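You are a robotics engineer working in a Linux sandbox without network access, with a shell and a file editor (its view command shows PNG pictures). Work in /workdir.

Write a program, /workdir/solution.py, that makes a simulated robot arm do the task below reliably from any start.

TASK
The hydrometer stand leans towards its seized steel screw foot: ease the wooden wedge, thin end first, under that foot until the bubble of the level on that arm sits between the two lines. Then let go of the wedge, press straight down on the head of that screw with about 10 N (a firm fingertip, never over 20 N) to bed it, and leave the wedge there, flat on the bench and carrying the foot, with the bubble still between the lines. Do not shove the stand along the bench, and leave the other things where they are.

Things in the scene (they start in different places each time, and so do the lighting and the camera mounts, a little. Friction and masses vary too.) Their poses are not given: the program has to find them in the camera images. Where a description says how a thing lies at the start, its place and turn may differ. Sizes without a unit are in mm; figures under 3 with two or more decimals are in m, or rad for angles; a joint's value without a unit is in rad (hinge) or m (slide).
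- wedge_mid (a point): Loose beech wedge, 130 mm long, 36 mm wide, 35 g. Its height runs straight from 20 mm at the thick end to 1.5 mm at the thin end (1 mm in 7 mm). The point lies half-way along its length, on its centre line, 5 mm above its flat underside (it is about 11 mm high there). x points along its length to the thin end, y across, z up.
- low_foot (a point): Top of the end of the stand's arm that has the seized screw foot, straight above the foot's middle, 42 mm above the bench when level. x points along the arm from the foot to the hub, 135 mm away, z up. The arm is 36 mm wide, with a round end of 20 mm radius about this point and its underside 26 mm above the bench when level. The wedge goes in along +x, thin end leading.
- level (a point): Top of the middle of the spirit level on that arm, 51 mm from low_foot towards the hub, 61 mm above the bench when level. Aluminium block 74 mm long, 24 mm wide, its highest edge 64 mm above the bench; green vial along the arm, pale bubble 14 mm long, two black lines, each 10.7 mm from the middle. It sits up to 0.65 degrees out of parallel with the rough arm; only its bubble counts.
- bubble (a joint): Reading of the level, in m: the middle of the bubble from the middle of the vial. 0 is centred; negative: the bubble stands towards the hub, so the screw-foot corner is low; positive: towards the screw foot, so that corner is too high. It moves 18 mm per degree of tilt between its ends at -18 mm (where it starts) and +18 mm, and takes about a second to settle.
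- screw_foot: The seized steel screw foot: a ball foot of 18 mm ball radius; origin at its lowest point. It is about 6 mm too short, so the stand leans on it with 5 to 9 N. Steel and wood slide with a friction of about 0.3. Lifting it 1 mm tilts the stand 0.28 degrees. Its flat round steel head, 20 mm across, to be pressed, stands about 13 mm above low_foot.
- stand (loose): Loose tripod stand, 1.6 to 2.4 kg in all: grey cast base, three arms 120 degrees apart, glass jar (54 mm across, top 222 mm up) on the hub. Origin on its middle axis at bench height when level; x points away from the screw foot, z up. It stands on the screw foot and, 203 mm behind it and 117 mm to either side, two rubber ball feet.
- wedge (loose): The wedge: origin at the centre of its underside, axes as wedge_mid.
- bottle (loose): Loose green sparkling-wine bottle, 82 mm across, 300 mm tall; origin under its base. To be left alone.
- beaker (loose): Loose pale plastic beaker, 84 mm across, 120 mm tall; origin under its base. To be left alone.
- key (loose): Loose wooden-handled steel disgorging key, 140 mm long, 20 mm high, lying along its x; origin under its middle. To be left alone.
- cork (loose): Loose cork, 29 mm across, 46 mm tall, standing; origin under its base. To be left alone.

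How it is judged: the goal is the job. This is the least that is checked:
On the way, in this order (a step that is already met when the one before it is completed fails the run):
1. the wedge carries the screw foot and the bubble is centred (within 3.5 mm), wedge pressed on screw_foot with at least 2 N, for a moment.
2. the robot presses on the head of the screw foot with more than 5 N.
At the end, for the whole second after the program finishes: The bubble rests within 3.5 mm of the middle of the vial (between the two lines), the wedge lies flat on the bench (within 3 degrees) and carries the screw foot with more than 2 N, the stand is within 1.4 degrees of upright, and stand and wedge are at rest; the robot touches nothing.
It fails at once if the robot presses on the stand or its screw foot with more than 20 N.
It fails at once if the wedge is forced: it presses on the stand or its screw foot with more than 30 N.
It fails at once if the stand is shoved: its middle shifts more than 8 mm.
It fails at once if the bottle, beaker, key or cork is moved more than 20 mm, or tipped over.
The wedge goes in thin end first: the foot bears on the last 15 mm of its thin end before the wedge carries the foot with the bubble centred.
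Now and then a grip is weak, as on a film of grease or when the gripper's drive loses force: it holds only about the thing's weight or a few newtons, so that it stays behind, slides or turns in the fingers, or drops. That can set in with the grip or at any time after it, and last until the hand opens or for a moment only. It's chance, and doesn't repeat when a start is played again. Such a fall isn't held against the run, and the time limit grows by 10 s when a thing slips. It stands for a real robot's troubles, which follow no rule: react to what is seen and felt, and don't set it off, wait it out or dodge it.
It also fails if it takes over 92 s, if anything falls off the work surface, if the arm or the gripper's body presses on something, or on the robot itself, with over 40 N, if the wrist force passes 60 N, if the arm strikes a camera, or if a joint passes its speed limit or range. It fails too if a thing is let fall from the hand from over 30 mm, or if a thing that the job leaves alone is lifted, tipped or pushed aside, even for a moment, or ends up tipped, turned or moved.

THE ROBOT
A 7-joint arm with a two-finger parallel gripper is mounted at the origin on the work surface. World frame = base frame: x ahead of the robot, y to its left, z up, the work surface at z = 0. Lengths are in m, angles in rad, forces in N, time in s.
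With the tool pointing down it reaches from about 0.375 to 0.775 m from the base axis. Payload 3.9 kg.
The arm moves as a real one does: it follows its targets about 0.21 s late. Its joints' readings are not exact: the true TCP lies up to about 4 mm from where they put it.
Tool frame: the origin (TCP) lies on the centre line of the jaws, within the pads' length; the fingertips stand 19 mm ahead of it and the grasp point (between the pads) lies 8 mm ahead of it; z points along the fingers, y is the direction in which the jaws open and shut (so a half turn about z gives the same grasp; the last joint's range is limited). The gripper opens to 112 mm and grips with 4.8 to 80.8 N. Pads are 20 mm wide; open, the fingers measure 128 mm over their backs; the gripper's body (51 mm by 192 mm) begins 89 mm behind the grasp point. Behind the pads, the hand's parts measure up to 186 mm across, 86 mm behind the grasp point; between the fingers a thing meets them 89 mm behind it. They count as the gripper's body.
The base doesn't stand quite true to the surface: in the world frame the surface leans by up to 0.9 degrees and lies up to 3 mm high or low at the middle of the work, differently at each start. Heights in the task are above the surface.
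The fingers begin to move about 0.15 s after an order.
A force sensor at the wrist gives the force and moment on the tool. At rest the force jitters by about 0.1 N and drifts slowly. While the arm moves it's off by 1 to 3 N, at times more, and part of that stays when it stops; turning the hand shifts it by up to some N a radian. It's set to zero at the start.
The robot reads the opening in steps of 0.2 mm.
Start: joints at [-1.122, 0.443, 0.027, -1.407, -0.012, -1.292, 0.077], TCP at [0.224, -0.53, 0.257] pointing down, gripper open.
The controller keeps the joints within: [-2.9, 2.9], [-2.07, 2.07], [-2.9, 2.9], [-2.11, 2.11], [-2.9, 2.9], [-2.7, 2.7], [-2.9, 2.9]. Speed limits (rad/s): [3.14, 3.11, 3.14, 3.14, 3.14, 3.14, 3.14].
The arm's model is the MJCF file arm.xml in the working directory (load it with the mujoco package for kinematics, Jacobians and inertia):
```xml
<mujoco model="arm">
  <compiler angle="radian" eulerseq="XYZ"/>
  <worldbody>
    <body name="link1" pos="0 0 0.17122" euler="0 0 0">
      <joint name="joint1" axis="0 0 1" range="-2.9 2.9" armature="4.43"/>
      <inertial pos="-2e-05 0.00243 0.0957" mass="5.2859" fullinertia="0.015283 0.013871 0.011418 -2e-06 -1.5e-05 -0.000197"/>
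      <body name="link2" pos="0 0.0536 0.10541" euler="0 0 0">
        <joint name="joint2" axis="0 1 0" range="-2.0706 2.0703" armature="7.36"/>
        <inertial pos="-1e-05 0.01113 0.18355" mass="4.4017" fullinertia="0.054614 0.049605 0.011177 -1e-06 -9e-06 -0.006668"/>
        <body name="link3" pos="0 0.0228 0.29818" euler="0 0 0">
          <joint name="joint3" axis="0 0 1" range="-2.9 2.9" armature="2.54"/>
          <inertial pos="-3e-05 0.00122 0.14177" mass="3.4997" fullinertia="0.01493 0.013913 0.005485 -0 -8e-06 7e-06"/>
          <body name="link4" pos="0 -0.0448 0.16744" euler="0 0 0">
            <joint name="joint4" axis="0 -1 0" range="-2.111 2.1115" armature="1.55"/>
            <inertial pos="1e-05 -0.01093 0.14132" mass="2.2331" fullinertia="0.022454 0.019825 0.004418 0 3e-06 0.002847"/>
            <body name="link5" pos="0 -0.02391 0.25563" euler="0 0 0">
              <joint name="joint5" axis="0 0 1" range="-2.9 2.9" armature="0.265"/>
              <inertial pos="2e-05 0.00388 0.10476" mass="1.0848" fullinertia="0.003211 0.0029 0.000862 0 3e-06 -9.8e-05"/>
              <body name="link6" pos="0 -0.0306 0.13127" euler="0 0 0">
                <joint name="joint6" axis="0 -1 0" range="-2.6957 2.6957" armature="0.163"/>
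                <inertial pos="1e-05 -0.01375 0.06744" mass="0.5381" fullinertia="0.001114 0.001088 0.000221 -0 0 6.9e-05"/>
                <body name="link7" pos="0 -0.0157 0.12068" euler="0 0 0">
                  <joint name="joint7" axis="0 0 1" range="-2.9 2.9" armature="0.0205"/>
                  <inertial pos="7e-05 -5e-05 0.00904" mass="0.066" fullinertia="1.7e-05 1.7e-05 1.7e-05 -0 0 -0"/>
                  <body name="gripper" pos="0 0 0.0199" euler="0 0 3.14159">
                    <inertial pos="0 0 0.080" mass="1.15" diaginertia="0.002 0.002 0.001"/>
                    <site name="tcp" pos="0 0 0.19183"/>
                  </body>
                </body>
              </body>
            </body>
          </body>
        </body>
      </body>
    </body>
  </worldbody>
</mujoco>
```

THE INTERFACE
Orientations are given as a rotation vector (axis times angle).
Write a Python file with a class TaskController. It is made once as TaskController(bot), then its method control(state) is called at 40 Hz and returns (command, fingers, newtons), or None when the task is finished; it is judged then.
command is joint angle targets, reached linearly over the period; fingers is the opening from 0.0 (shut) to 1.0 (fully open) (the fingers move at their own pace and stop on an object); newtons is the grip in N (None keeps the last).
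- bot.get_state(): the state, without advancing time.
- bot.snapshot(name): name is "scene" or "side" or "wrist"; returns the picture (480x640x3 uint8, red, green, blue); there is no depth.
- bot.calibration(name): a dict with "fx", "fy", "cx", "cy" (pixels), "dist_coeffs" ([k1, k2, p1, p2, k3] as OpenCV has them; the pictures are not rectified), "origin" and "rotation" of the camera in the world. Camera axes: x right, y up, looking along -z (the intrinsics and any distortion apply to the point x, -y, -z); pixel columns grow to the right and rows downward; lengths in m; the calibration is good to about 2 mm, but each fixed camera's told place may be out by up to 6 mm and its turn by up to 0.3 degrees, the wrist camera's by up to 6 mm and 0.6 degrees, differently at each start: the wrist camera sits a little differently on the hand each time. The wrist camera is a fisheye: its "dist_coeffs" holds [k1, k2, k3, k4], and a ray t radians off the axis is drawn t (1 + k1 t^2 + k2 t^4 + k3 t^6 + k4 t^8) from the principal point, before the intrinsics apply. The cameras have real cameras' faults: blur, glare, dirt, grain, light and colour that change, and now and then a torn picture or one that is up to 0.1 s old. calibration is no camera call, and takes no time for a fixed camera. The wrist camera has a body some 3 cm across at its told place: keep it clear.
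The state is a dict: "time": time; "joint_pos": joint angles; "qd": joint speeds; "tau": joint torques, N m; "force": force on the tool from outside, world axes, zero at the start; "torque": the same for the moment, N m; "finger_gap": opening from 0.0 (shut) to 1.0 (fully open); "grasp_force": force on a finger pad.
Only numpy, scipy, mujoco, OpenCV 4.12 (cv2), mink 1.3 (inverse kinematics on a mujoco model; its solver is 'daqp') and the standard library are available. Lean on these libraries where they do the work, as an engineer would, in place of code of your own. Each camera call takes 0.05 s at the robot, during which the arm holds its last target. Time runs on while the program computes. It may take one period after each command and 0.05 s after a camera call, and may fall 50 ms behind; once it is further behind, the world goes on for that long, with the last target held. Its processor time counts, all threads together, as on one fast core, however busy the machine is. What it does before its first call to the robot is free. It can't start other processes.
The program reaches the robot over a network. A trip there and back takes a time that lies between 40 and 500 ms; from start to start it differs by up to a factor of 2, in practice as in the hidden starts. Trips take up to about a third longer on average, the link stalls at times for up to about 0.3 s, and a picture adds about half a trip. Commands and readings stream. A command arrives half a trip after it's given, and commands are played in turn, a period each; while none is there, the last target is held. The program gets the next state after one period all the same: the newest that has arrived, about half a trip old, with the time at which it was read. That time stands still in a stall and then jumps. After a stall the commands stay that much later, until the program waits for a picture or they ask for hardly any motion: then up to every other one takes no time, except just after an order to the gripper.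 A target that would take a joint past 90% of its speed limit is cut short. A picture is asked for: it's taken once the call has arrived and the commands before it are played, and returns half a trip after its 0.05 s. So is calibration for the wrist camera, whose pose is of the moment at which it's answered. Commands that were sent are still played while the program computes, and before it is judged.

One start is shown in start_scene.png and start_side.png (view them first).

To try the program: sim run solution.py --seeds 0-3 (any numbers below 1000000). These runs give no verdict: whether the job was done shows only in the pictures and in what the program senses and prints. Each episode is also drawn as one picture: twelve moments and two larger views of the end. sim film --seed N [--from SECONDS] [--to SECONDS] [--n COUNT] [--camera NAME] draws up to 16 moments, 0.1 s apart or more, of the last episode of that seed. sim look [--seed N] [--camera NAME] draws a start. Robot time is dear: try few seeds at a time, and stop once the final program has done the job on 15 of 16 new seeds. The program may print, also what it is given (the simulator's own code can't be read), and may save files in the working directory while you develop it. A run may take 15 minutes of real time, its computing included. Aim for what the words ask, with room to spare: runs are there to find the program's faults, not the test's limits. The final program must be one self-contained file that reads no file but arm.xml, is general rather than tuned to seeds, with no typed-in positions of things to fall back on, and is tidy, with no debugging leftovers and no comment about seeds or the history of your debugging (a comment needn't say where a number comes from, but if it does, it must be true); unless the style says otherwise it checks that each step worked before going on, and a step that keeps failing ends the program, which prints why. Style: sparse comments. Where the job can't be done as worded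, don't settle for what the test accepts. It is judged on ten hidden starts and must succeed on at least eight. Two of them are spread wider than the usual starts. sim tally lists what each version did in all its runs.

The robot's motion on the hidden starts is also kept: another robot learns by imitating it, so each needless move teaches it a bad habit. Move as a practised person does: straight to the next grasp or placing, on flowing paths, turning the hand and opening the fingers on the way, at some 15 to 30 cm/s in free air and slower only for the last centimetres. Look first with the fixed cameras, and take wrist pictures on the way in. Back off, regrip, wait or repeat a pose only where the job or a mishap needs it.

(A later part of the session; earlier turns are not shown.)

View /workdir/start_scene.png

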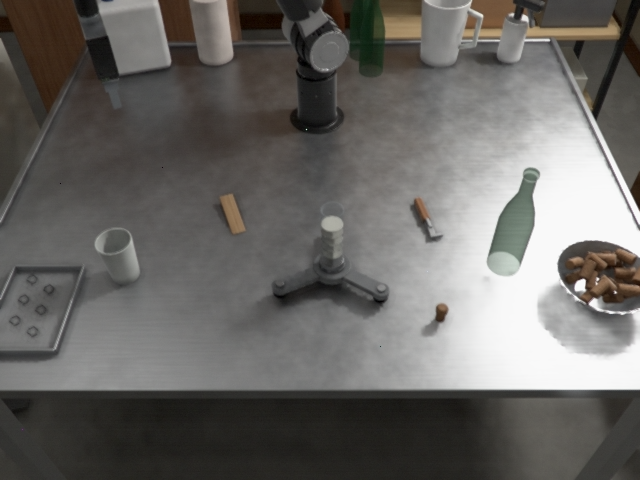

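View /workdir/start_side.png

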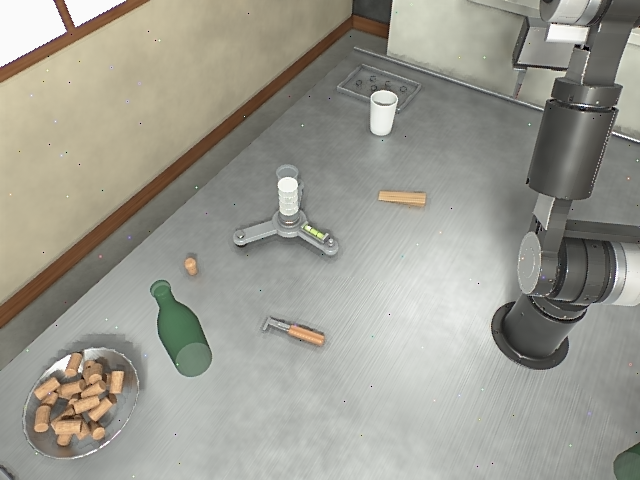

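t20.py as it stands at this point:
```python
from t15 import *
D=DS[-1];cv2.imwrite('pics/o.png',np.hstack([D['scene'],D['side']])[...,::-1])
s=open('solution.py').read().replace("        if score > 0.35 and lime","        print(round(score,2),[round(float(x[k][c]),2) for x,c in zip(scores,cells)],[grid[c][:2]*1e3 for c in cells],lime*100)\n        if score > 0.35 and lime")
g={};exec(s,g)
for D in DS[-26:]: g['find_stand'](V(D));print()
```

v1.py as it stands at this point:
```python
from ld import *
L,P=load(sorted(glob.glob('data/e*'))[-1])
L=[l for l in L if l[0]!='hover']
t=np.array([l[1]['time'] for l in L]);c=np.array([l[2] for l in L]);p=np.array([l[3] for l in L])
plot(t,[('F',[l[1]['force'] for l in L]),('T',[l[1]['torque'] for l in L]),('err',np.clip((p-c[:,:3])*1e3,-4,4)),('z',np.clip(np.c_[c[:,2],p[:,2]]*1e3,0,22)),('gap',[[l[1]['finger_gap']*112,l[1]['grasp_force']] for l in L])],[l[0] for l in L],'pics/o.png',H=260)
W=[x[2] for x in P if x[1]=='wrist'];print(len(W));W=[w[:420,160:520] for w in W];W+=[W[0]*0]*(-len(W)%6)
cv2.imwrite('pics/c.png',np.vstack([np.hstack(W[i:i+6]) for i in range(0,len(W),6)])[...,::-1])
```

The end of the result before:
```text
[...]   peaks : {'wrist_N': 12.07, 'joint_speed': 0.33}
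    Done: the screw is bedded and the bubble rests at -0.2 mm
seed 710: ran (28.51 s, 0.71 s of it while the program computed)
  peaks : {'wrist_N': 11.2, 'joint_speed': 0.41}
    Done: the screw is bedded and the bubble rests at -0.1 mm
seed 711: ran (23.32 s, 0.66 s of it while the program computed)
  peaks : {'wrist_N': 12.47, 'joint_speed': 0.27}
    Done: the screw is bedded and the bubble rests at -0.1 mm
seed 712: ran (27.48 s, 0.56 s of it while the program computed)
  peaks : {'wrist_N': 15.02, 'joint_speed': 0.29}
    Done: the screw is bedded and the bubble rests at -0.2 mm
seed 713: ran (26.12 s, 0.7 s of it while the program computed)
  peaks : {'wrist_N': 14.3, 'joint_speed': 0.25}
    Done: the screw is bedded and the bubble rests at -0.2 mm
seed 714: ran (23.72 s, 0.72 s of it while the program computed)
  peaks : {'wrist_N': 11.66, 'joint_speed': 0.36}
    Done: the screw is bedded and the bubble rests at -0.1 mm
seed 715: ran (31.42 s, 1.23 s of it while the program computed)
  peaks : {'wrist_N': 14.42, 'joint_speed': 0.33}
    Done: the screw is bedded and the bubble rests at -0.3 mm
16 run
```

```bash
cd /workdir && python - <<'E'
import cv2,glob,numpy as np
T=[]
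for s in range(700,716):
    im=cv2.imread(sorted(glob.glob(f'pics/film_*_{s}.png'))[-1])
    t=np.hstack([cv2.resize(im[780:1000,260:390],(208,352)),im[760:1112,760:1030]]);T.append(cv2.putText(t,str(s),(4,20),0,.7,(0,255,255),2))
cv2.imwrite('pics/o.png',np.vstack([np.hstack(T[i:i+4]) for i in range(0,16,4)]))
cv2.imwrite('pics/c.png',np.vstack([cv2.imread(sorted(glob.glob(f'pics/film_*_{s}.png'))[-1])[:675] for s in (703,715)]))
E
sim film --seed 704 --from 5 --to 13 --n 12 --camera wrist; sim tally; cmp solution.py v_i.py; wc -l solution.py; grep -n "#" solution.py; python - <<'E'
import ast,re
s=open('/workdir/solution.py').read();t=ast.parse(s)
names={n.name for n in ast.walk(t) if isinstance(n,(ast.FunctionDef,ast.ClassDef))}|{n.id for n in ast.walk(t) if isinstance(n,ast.Name) and isinstance(n.ctx,ast.Store)}|{(a.asname or a.name) for n in ast.walk(t) if isinstance(n,(ast.Import,ast.ImportFrom)) for a in n.names}
print('unused',[n for n in names if len(re.findall(r'\b'+n+r'\b',s))<2])
E
```

View /workdir/pics/o.png

View /workdir/pics/c.png

```text
picture: /workdir/pics/part_9_704.png
versions 1-16: 64 runs
version 17, solution.py: 16 runs, on seeds 300-315; peak wrist force 18 N, highest fall 0 mm, largest shift of a thing to be left alone 32 mm
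version 18, dbg.py: 1 runs, on seeds 309; peak wrist force 3 N, highest fall 0 mm, largest shift of a thing to be left alone 0 mm
version 19, dbg.py: 1 runs, on seeds 309; peak wrist force 13 N, highest fall 0 mm, largest shift of a thing to be left alone 6 mm
version 20, dbg.py: 2 runs, on seeds 309,408; peak wrist force 13 N, highest fall 0 mm, largest shift of a thing to be left alone 6 mm
version 21, solution.py: 16 runs, on seeds 400-415; peak wrist force 18 N, highest fall 0 mm, largest shift of a thing to be left alone 10 mm
version 22, solution.py: 17 runs, on seeds 405,500-515; peak wrist force 19 N, highest fall 0 mm, largest shift of a thing to be left alone 10 mm
version 23, probe2.py: 53 runs, on seeds 500-501,509-510,513,600-647; peak wrist force 0 N, highest fall 0 mm, largest shift of a thing to be left alone 0 mm
version 24, dbg.py: 2 runs, on seeds 509,513; peak wrist force 8 N, highest fall 0 mm, largest shift of a thing to be left alone 4 mm
version 25, dbg.py: 4 runs, on seeds 500,613-614,620; peak wrist force 14 N, highest fall 0 mm, largest shift of a thing to be left alone 8 mm
version 26, solution.py: 3 runs, on seeds 501,513,613; peak wrist force 20 N, highest fall 0 mm, largest shift of a thing to be left alone 6 mm
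version 27, dbg.py: 2 runs, on seeds 505,613; peak wrist force 19 N, highest fall 0 mm, largest shift of a thing to be left alone 7 mm
version 28, solution.py as it stands: 16 runs, on seeds 700-715; peak wrist force 16 N, highest fall 0 mm, largest shift of a thing to be left alone 10 mm
1172 solution.py
30:SHOULDER_STIFFNESS = 2600.0  # N m / rad, roughly
31:FINGERTIP = 0.016  # the working offset that goes with the pads' outline below
38:BUBBLE_PER_TRAVEL = 18 * 0.28 * SLOPE  # mm per degree, degrees per mm of lift
39:BUBBLE_HALF = 0.0058  # of the part that shows
43:GRIP_AT = 0.080  # from the thin end: close to the centre of mass
44:GRIPS = [(GRIP_AT, 0), (GRIP_AT, 0.05), (GRIP_AT, 0.1), (GRIP_AT, -0.1),  # place and lean, plainest first
46:HEEL_AT = 0.112  # only for fetching it out of a tight spot: from there the camera cannot see the level
53:RUN_UP = 0.032  # from the thin end to the foot's middle, before landing
54:NEAREST = 0.032  # from the fingers to the foot's middle
93:# ---------------------------------------------------------------- seeing
243:    # Cubed, one clear sight outweighs two middling ones: a camera may be dazzled, and the key's handle is wood too.
345:    lime = 0.02 * np.cos(yaws)  # if the vial is hidden or bleached, the arm on the robot's side wins
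427:    # The bubble whitens the vial's crest but not its flanks; lines, shadows and smudges act on both.
492:# ---------------------------------------------------------------- moving
601:# ---------------------------------------------------------------- the job
670:    # ---- pictures
739:            # From above the two ends look much alike, so keep the way round that is known.
771:    # ---- motions
924:                # The fixed cameras are out by much the same for everything on the bench.
1123:            # It may have stayed far behind the fingers: look from where its heel will show.
unused ['TaskController', 'control']
```

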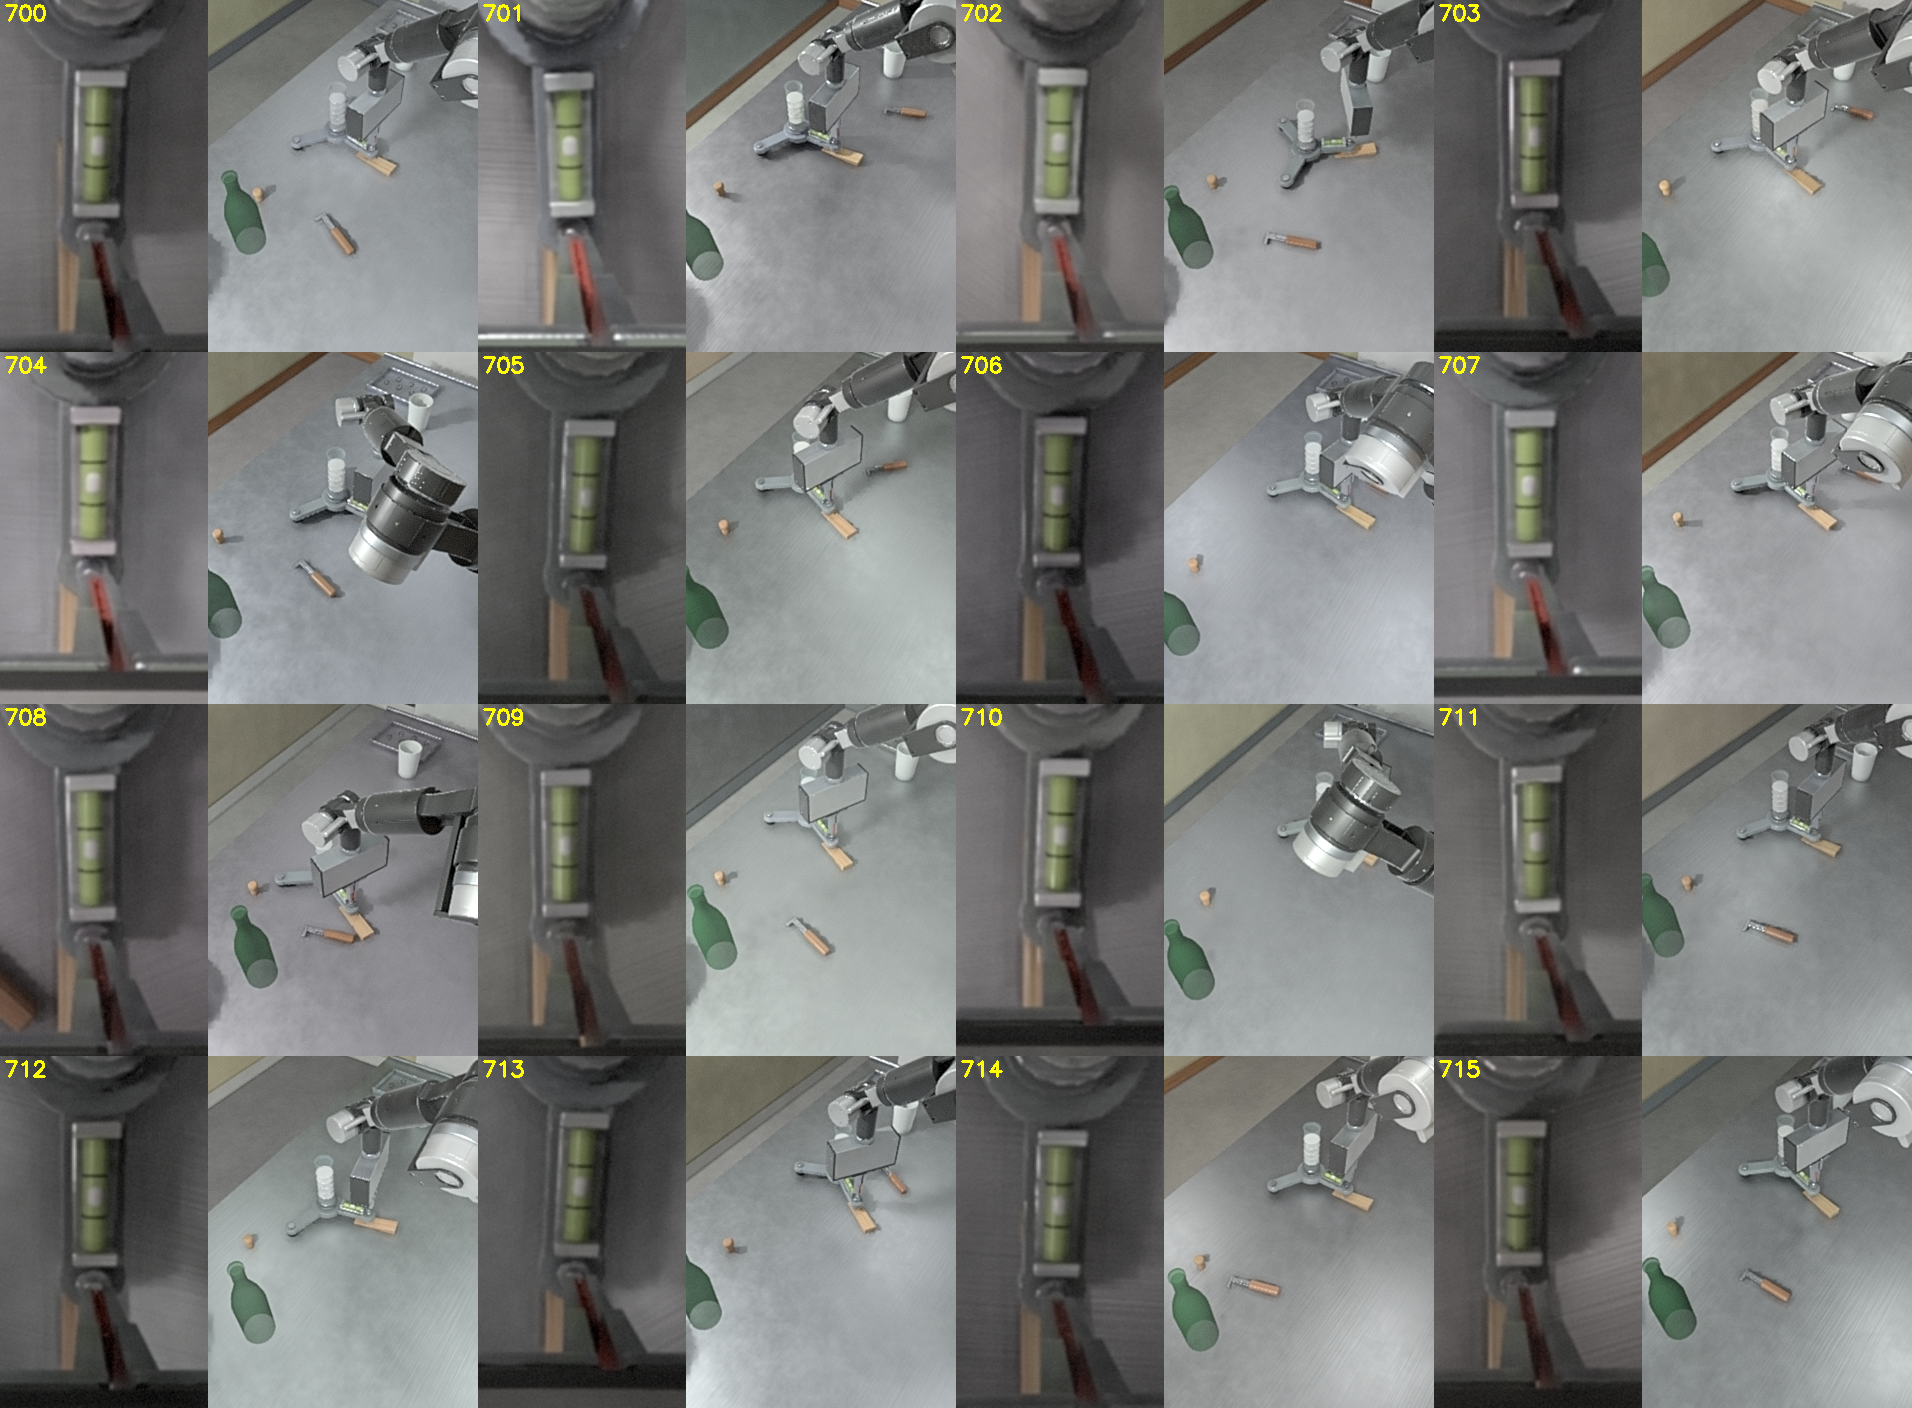

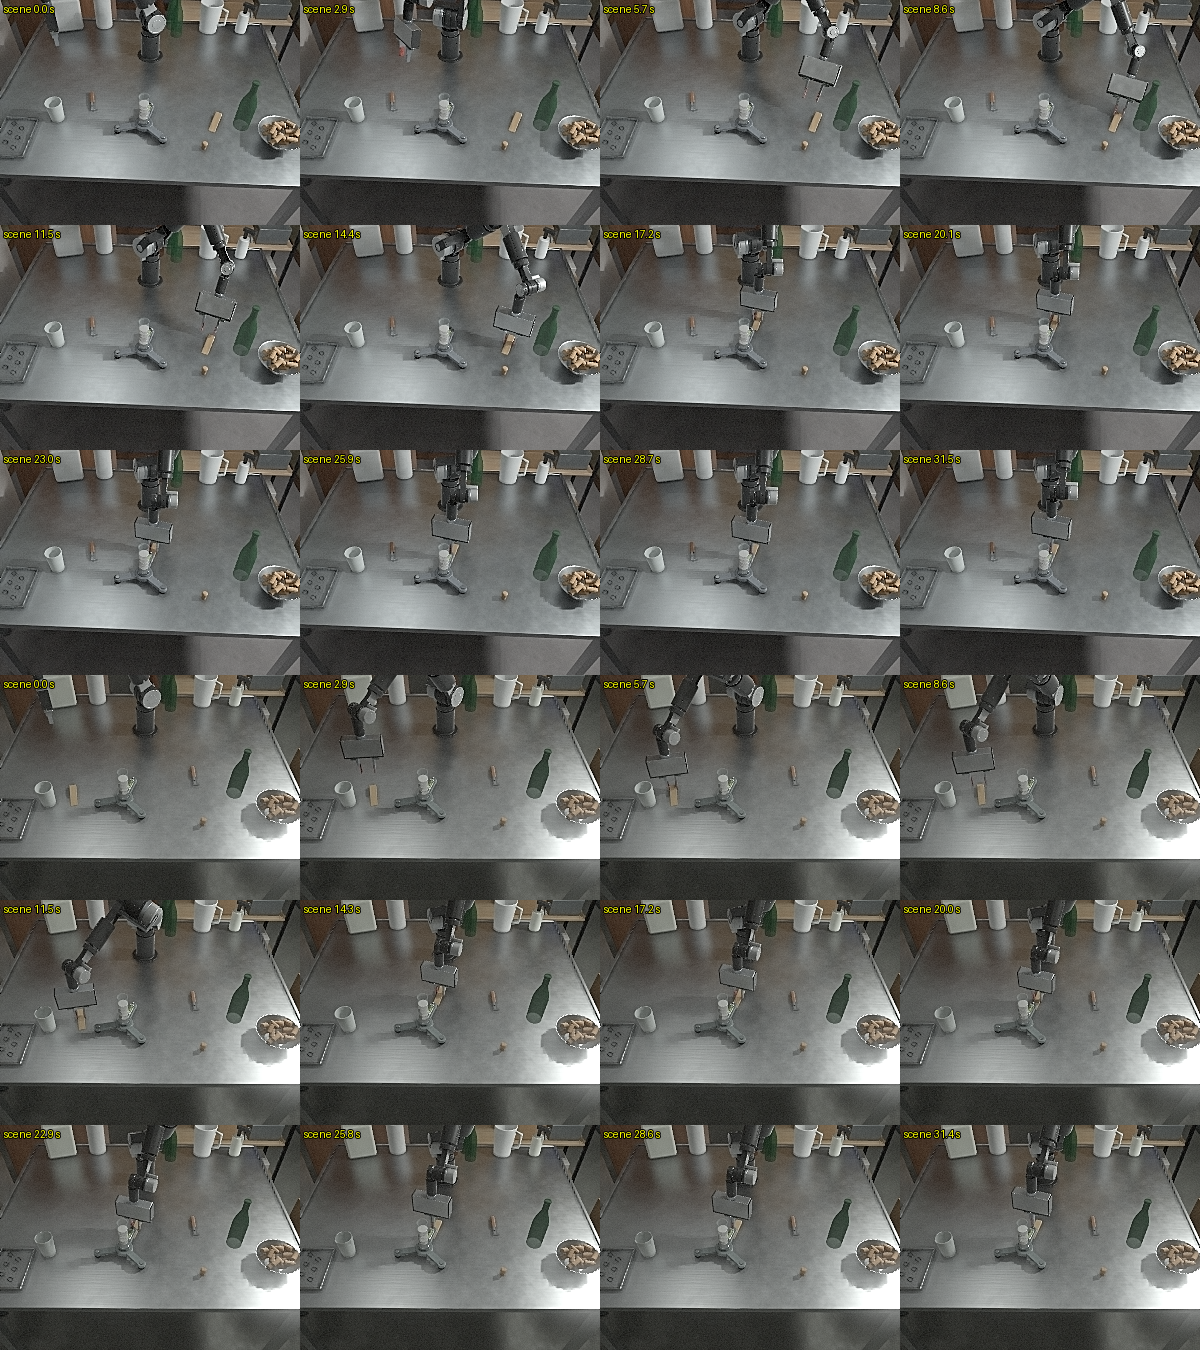

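```bash
cd /workdir && sim tally --help 2>&1 | head -20; for s in $(seq 700 715); do sim film --seed $s --n 2 --camera scene; done; python -c "
import cv2,glob;print(cv2.imread(glob.glob('pics/part_*_715.png')[0]).shape)"
```

```text
usage: sim tally [-h] [program]

positional arguments:
  program

options:
  -h, --help  show this help message and exit
picture: /workdir/pics/part_10_700.png
picture: /workdir/pics/part_11_701.png
picture: /workdir/pics/part_12_702.png
picture: /workdir/pics/part_13_703.png
picture: /workdir/pics/part_14_704.png
picture: /workdir/pics/part_15_705.png
picture: /workdir/pics/part_16_706.png
picture: /workdir/pics/part_17_707.png
picture: /workdir/pics/part_18_708.png
picture: /workdir/pics/part_19_709.png
picture: /workdir/pics/part_20_710.png
picture: /workdir/pics/part_21_711.png
picture: /workdir/pics/part_22_712.png
picture: /workdir/pics/part_23_713.png
picture: /workdir/pics/part_24_714.png
picture: /workdir/pics/part_25_715.png
(450, 1200, 3)
```

```bash
cd /workdir && python - <<'E'
import cv2,numpy as np
T=[]
for n,s in zip(range(10,26),range(700,716)):
    im=cv2.imread(f'pics/part_{n}_{s}.png').astype('f4');a,b=im[:,:600],im[:,600:]
    d=np.clip(128+3*(b-a),0,255).astype('u1')[160:330,60:540];T.append(cv2.putText(d,str(s),(4,16),0,.5,(0,255,255),2))
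cv2.imwrite('pics/o.png',np.vstack([np.hstack(T[i:i+3]+[T[0]*0]*(3-len(T[i:i+3]))) for i in range(0,16,3)]))
E
sim film --seed 708 --from 6 --to 20 --n 12 --camera wrist
```

View /workdir/pics/o.png

View /workdir/pics/part_26_708.png

View /workdir/pics/part_9_704.png

```text
picture: /workdir/pics/part_26_708.png
```

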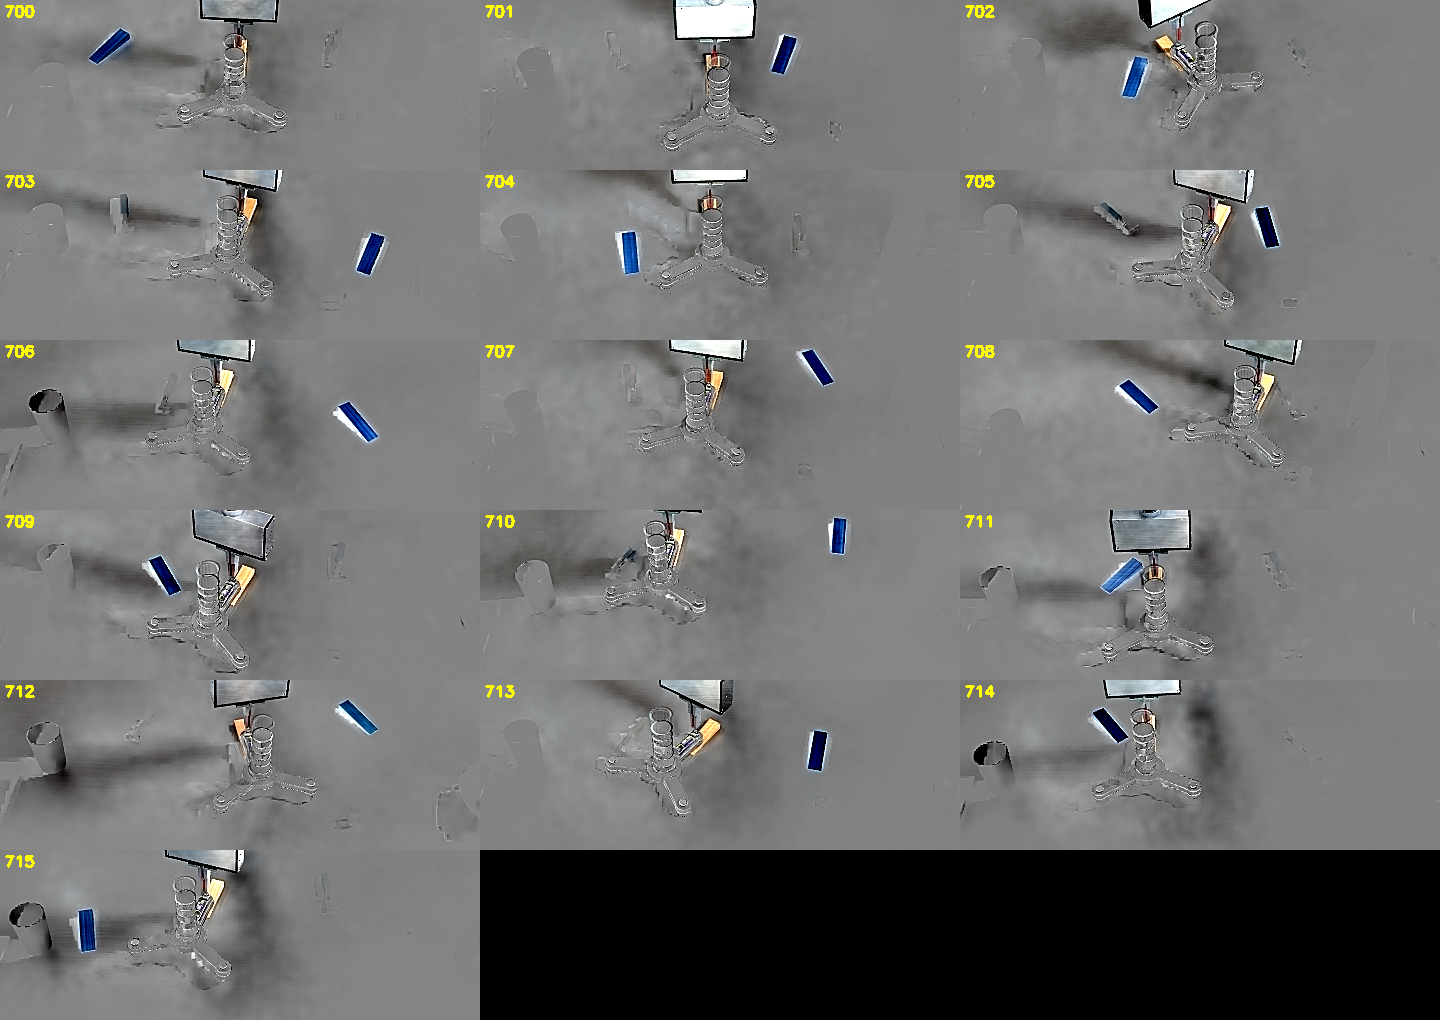

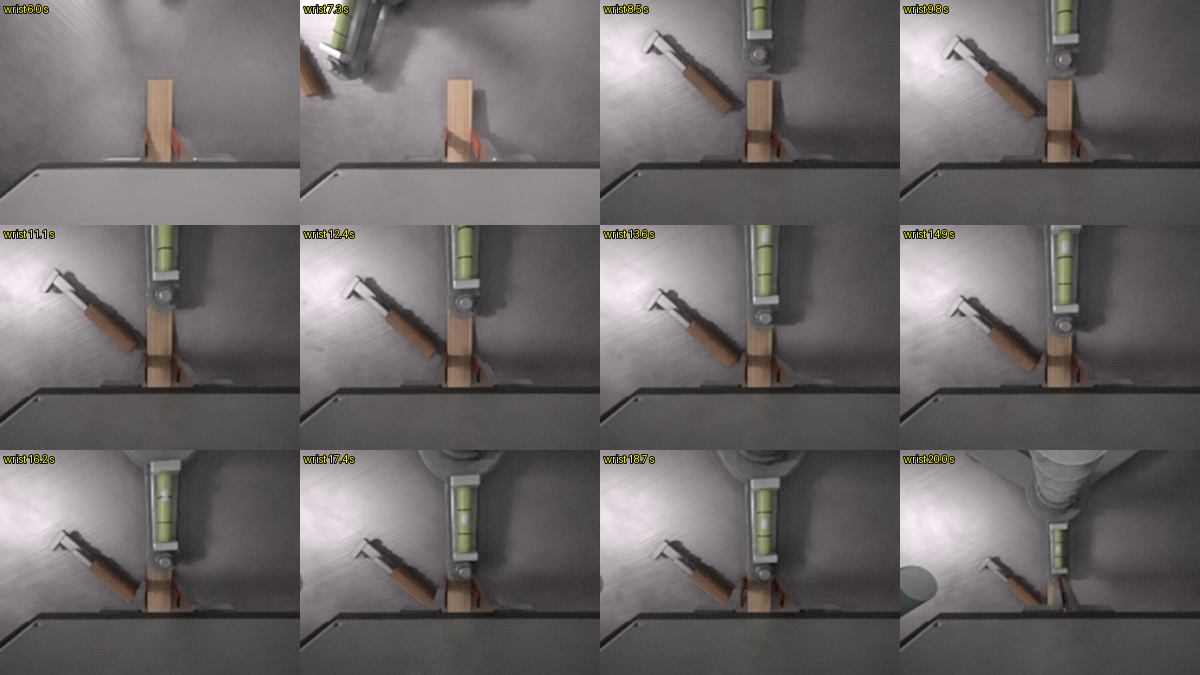

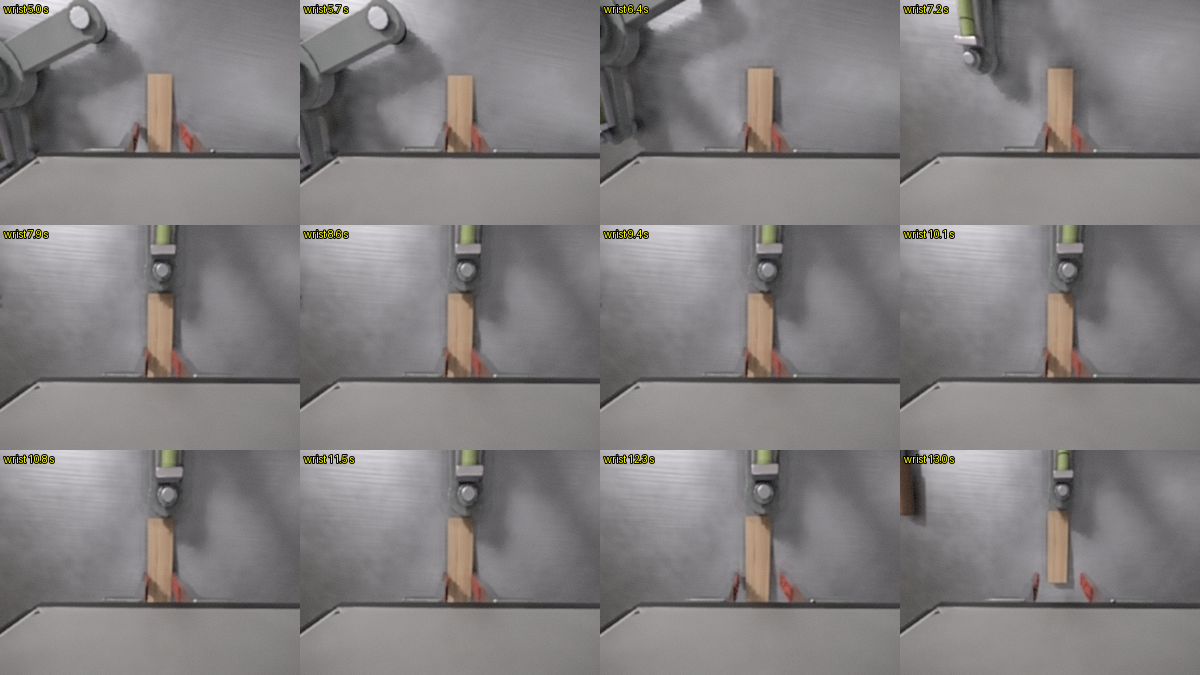

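```bash
cd /workdir && python - <<'E'
import cv2,numpy as np,glob
F={700:[(186,116),(279,119)],701:[(191,135),(289,133)],702:[(222,120),(296,79)],703:[(174,96),(265,119)],704:[(186,107),(281,107)],705:[(179,101),(266,130)],706:[(153,100),(242,117)],707:[(167,101),(258,115)],708:[(231,91),(316,118),(335,72)],709:[(155,116),(241,150)],710:[(132,89),(219,96)],711:[(150,140),(245,134)],712:[(221,122),(309,108)],713:[(124,85),(204,123)],714:[(140,112),(233,110)],715:[(135,95),(223,118)]}
for n,s in zip(range(10,26),range(700,716)):
    im=cv2.imread(f'pics/part_{n}_{s}.png',0);a,b=im[:,:600].copy(),im[:,600:].copy()
    p=np.float32(F[s])+[60,160];p=p.astype('f4');q,_,_=cv2.calcOpticalFlowPyrLK(a,b,p,None,winSize=(15,15),maxLevel=1)
    print(s,np.round(np.linalg.norm((q-p)*[2.5,3.2],axis=1),1))
T=[]
for s in range(300,316):
    im=cv2.imread(glob.glob(f'pics/film_7[08]_{s}.png')[0]).astype('f4')
    d=np.clip(128+3*(im[450:675,900:]-im[:225,:300]),0,255).astype('u1')[65:170,20:280];T.append(cv2.putText(cv2.resize(d,None,fx=1.8,fy=1.8),str(s),(4,16),0,.5,(0,255,255),2))
cv2.imwrite('pics/o.png',np.vstack([np.hstack(T[i:i+4]) for i in range(0,16,4)]))
E
```

View /workdir/pics/o.png

```text
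700 [1.5 1.7]
701 [2.  1.2]
702 [1.4 1.1]
703 [1.  0.7]
704 [1.4 1.2]
705 [0.8 1. ]
706 [0.9 1.1]
707 [1.  1.3]
708 [1.7 1.6 0.2]
709 [1.7 1.6]
710 [1.4 2. ]
711 [1.7 1.6]
712 [1.5 1.4]
713 [1.  1.8]
714 [1.7 1.6]
715 [0.4 1.2]
```

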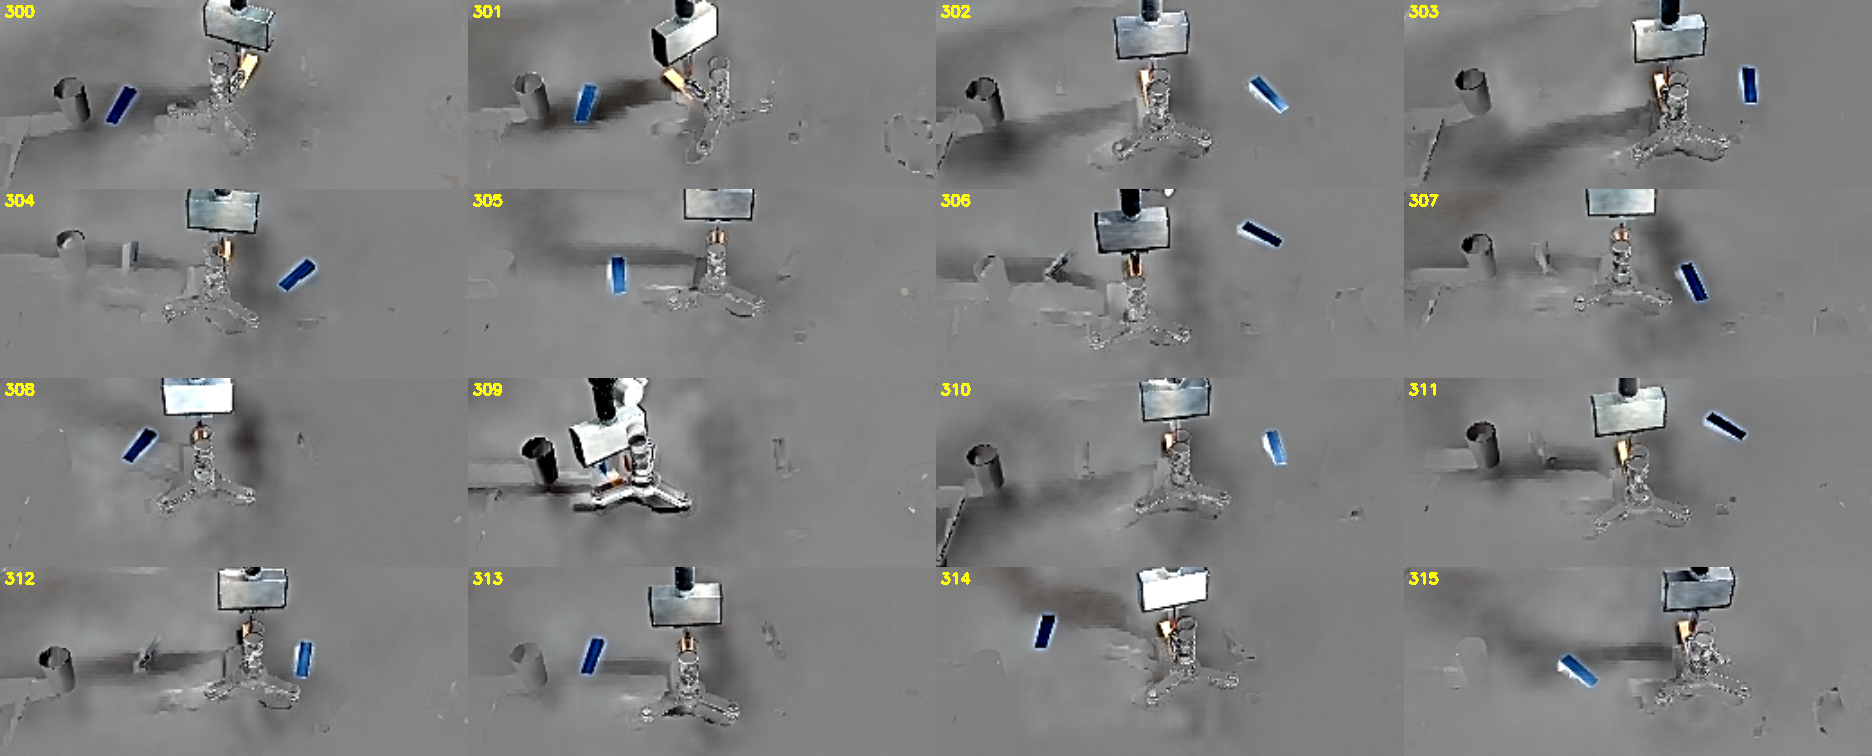

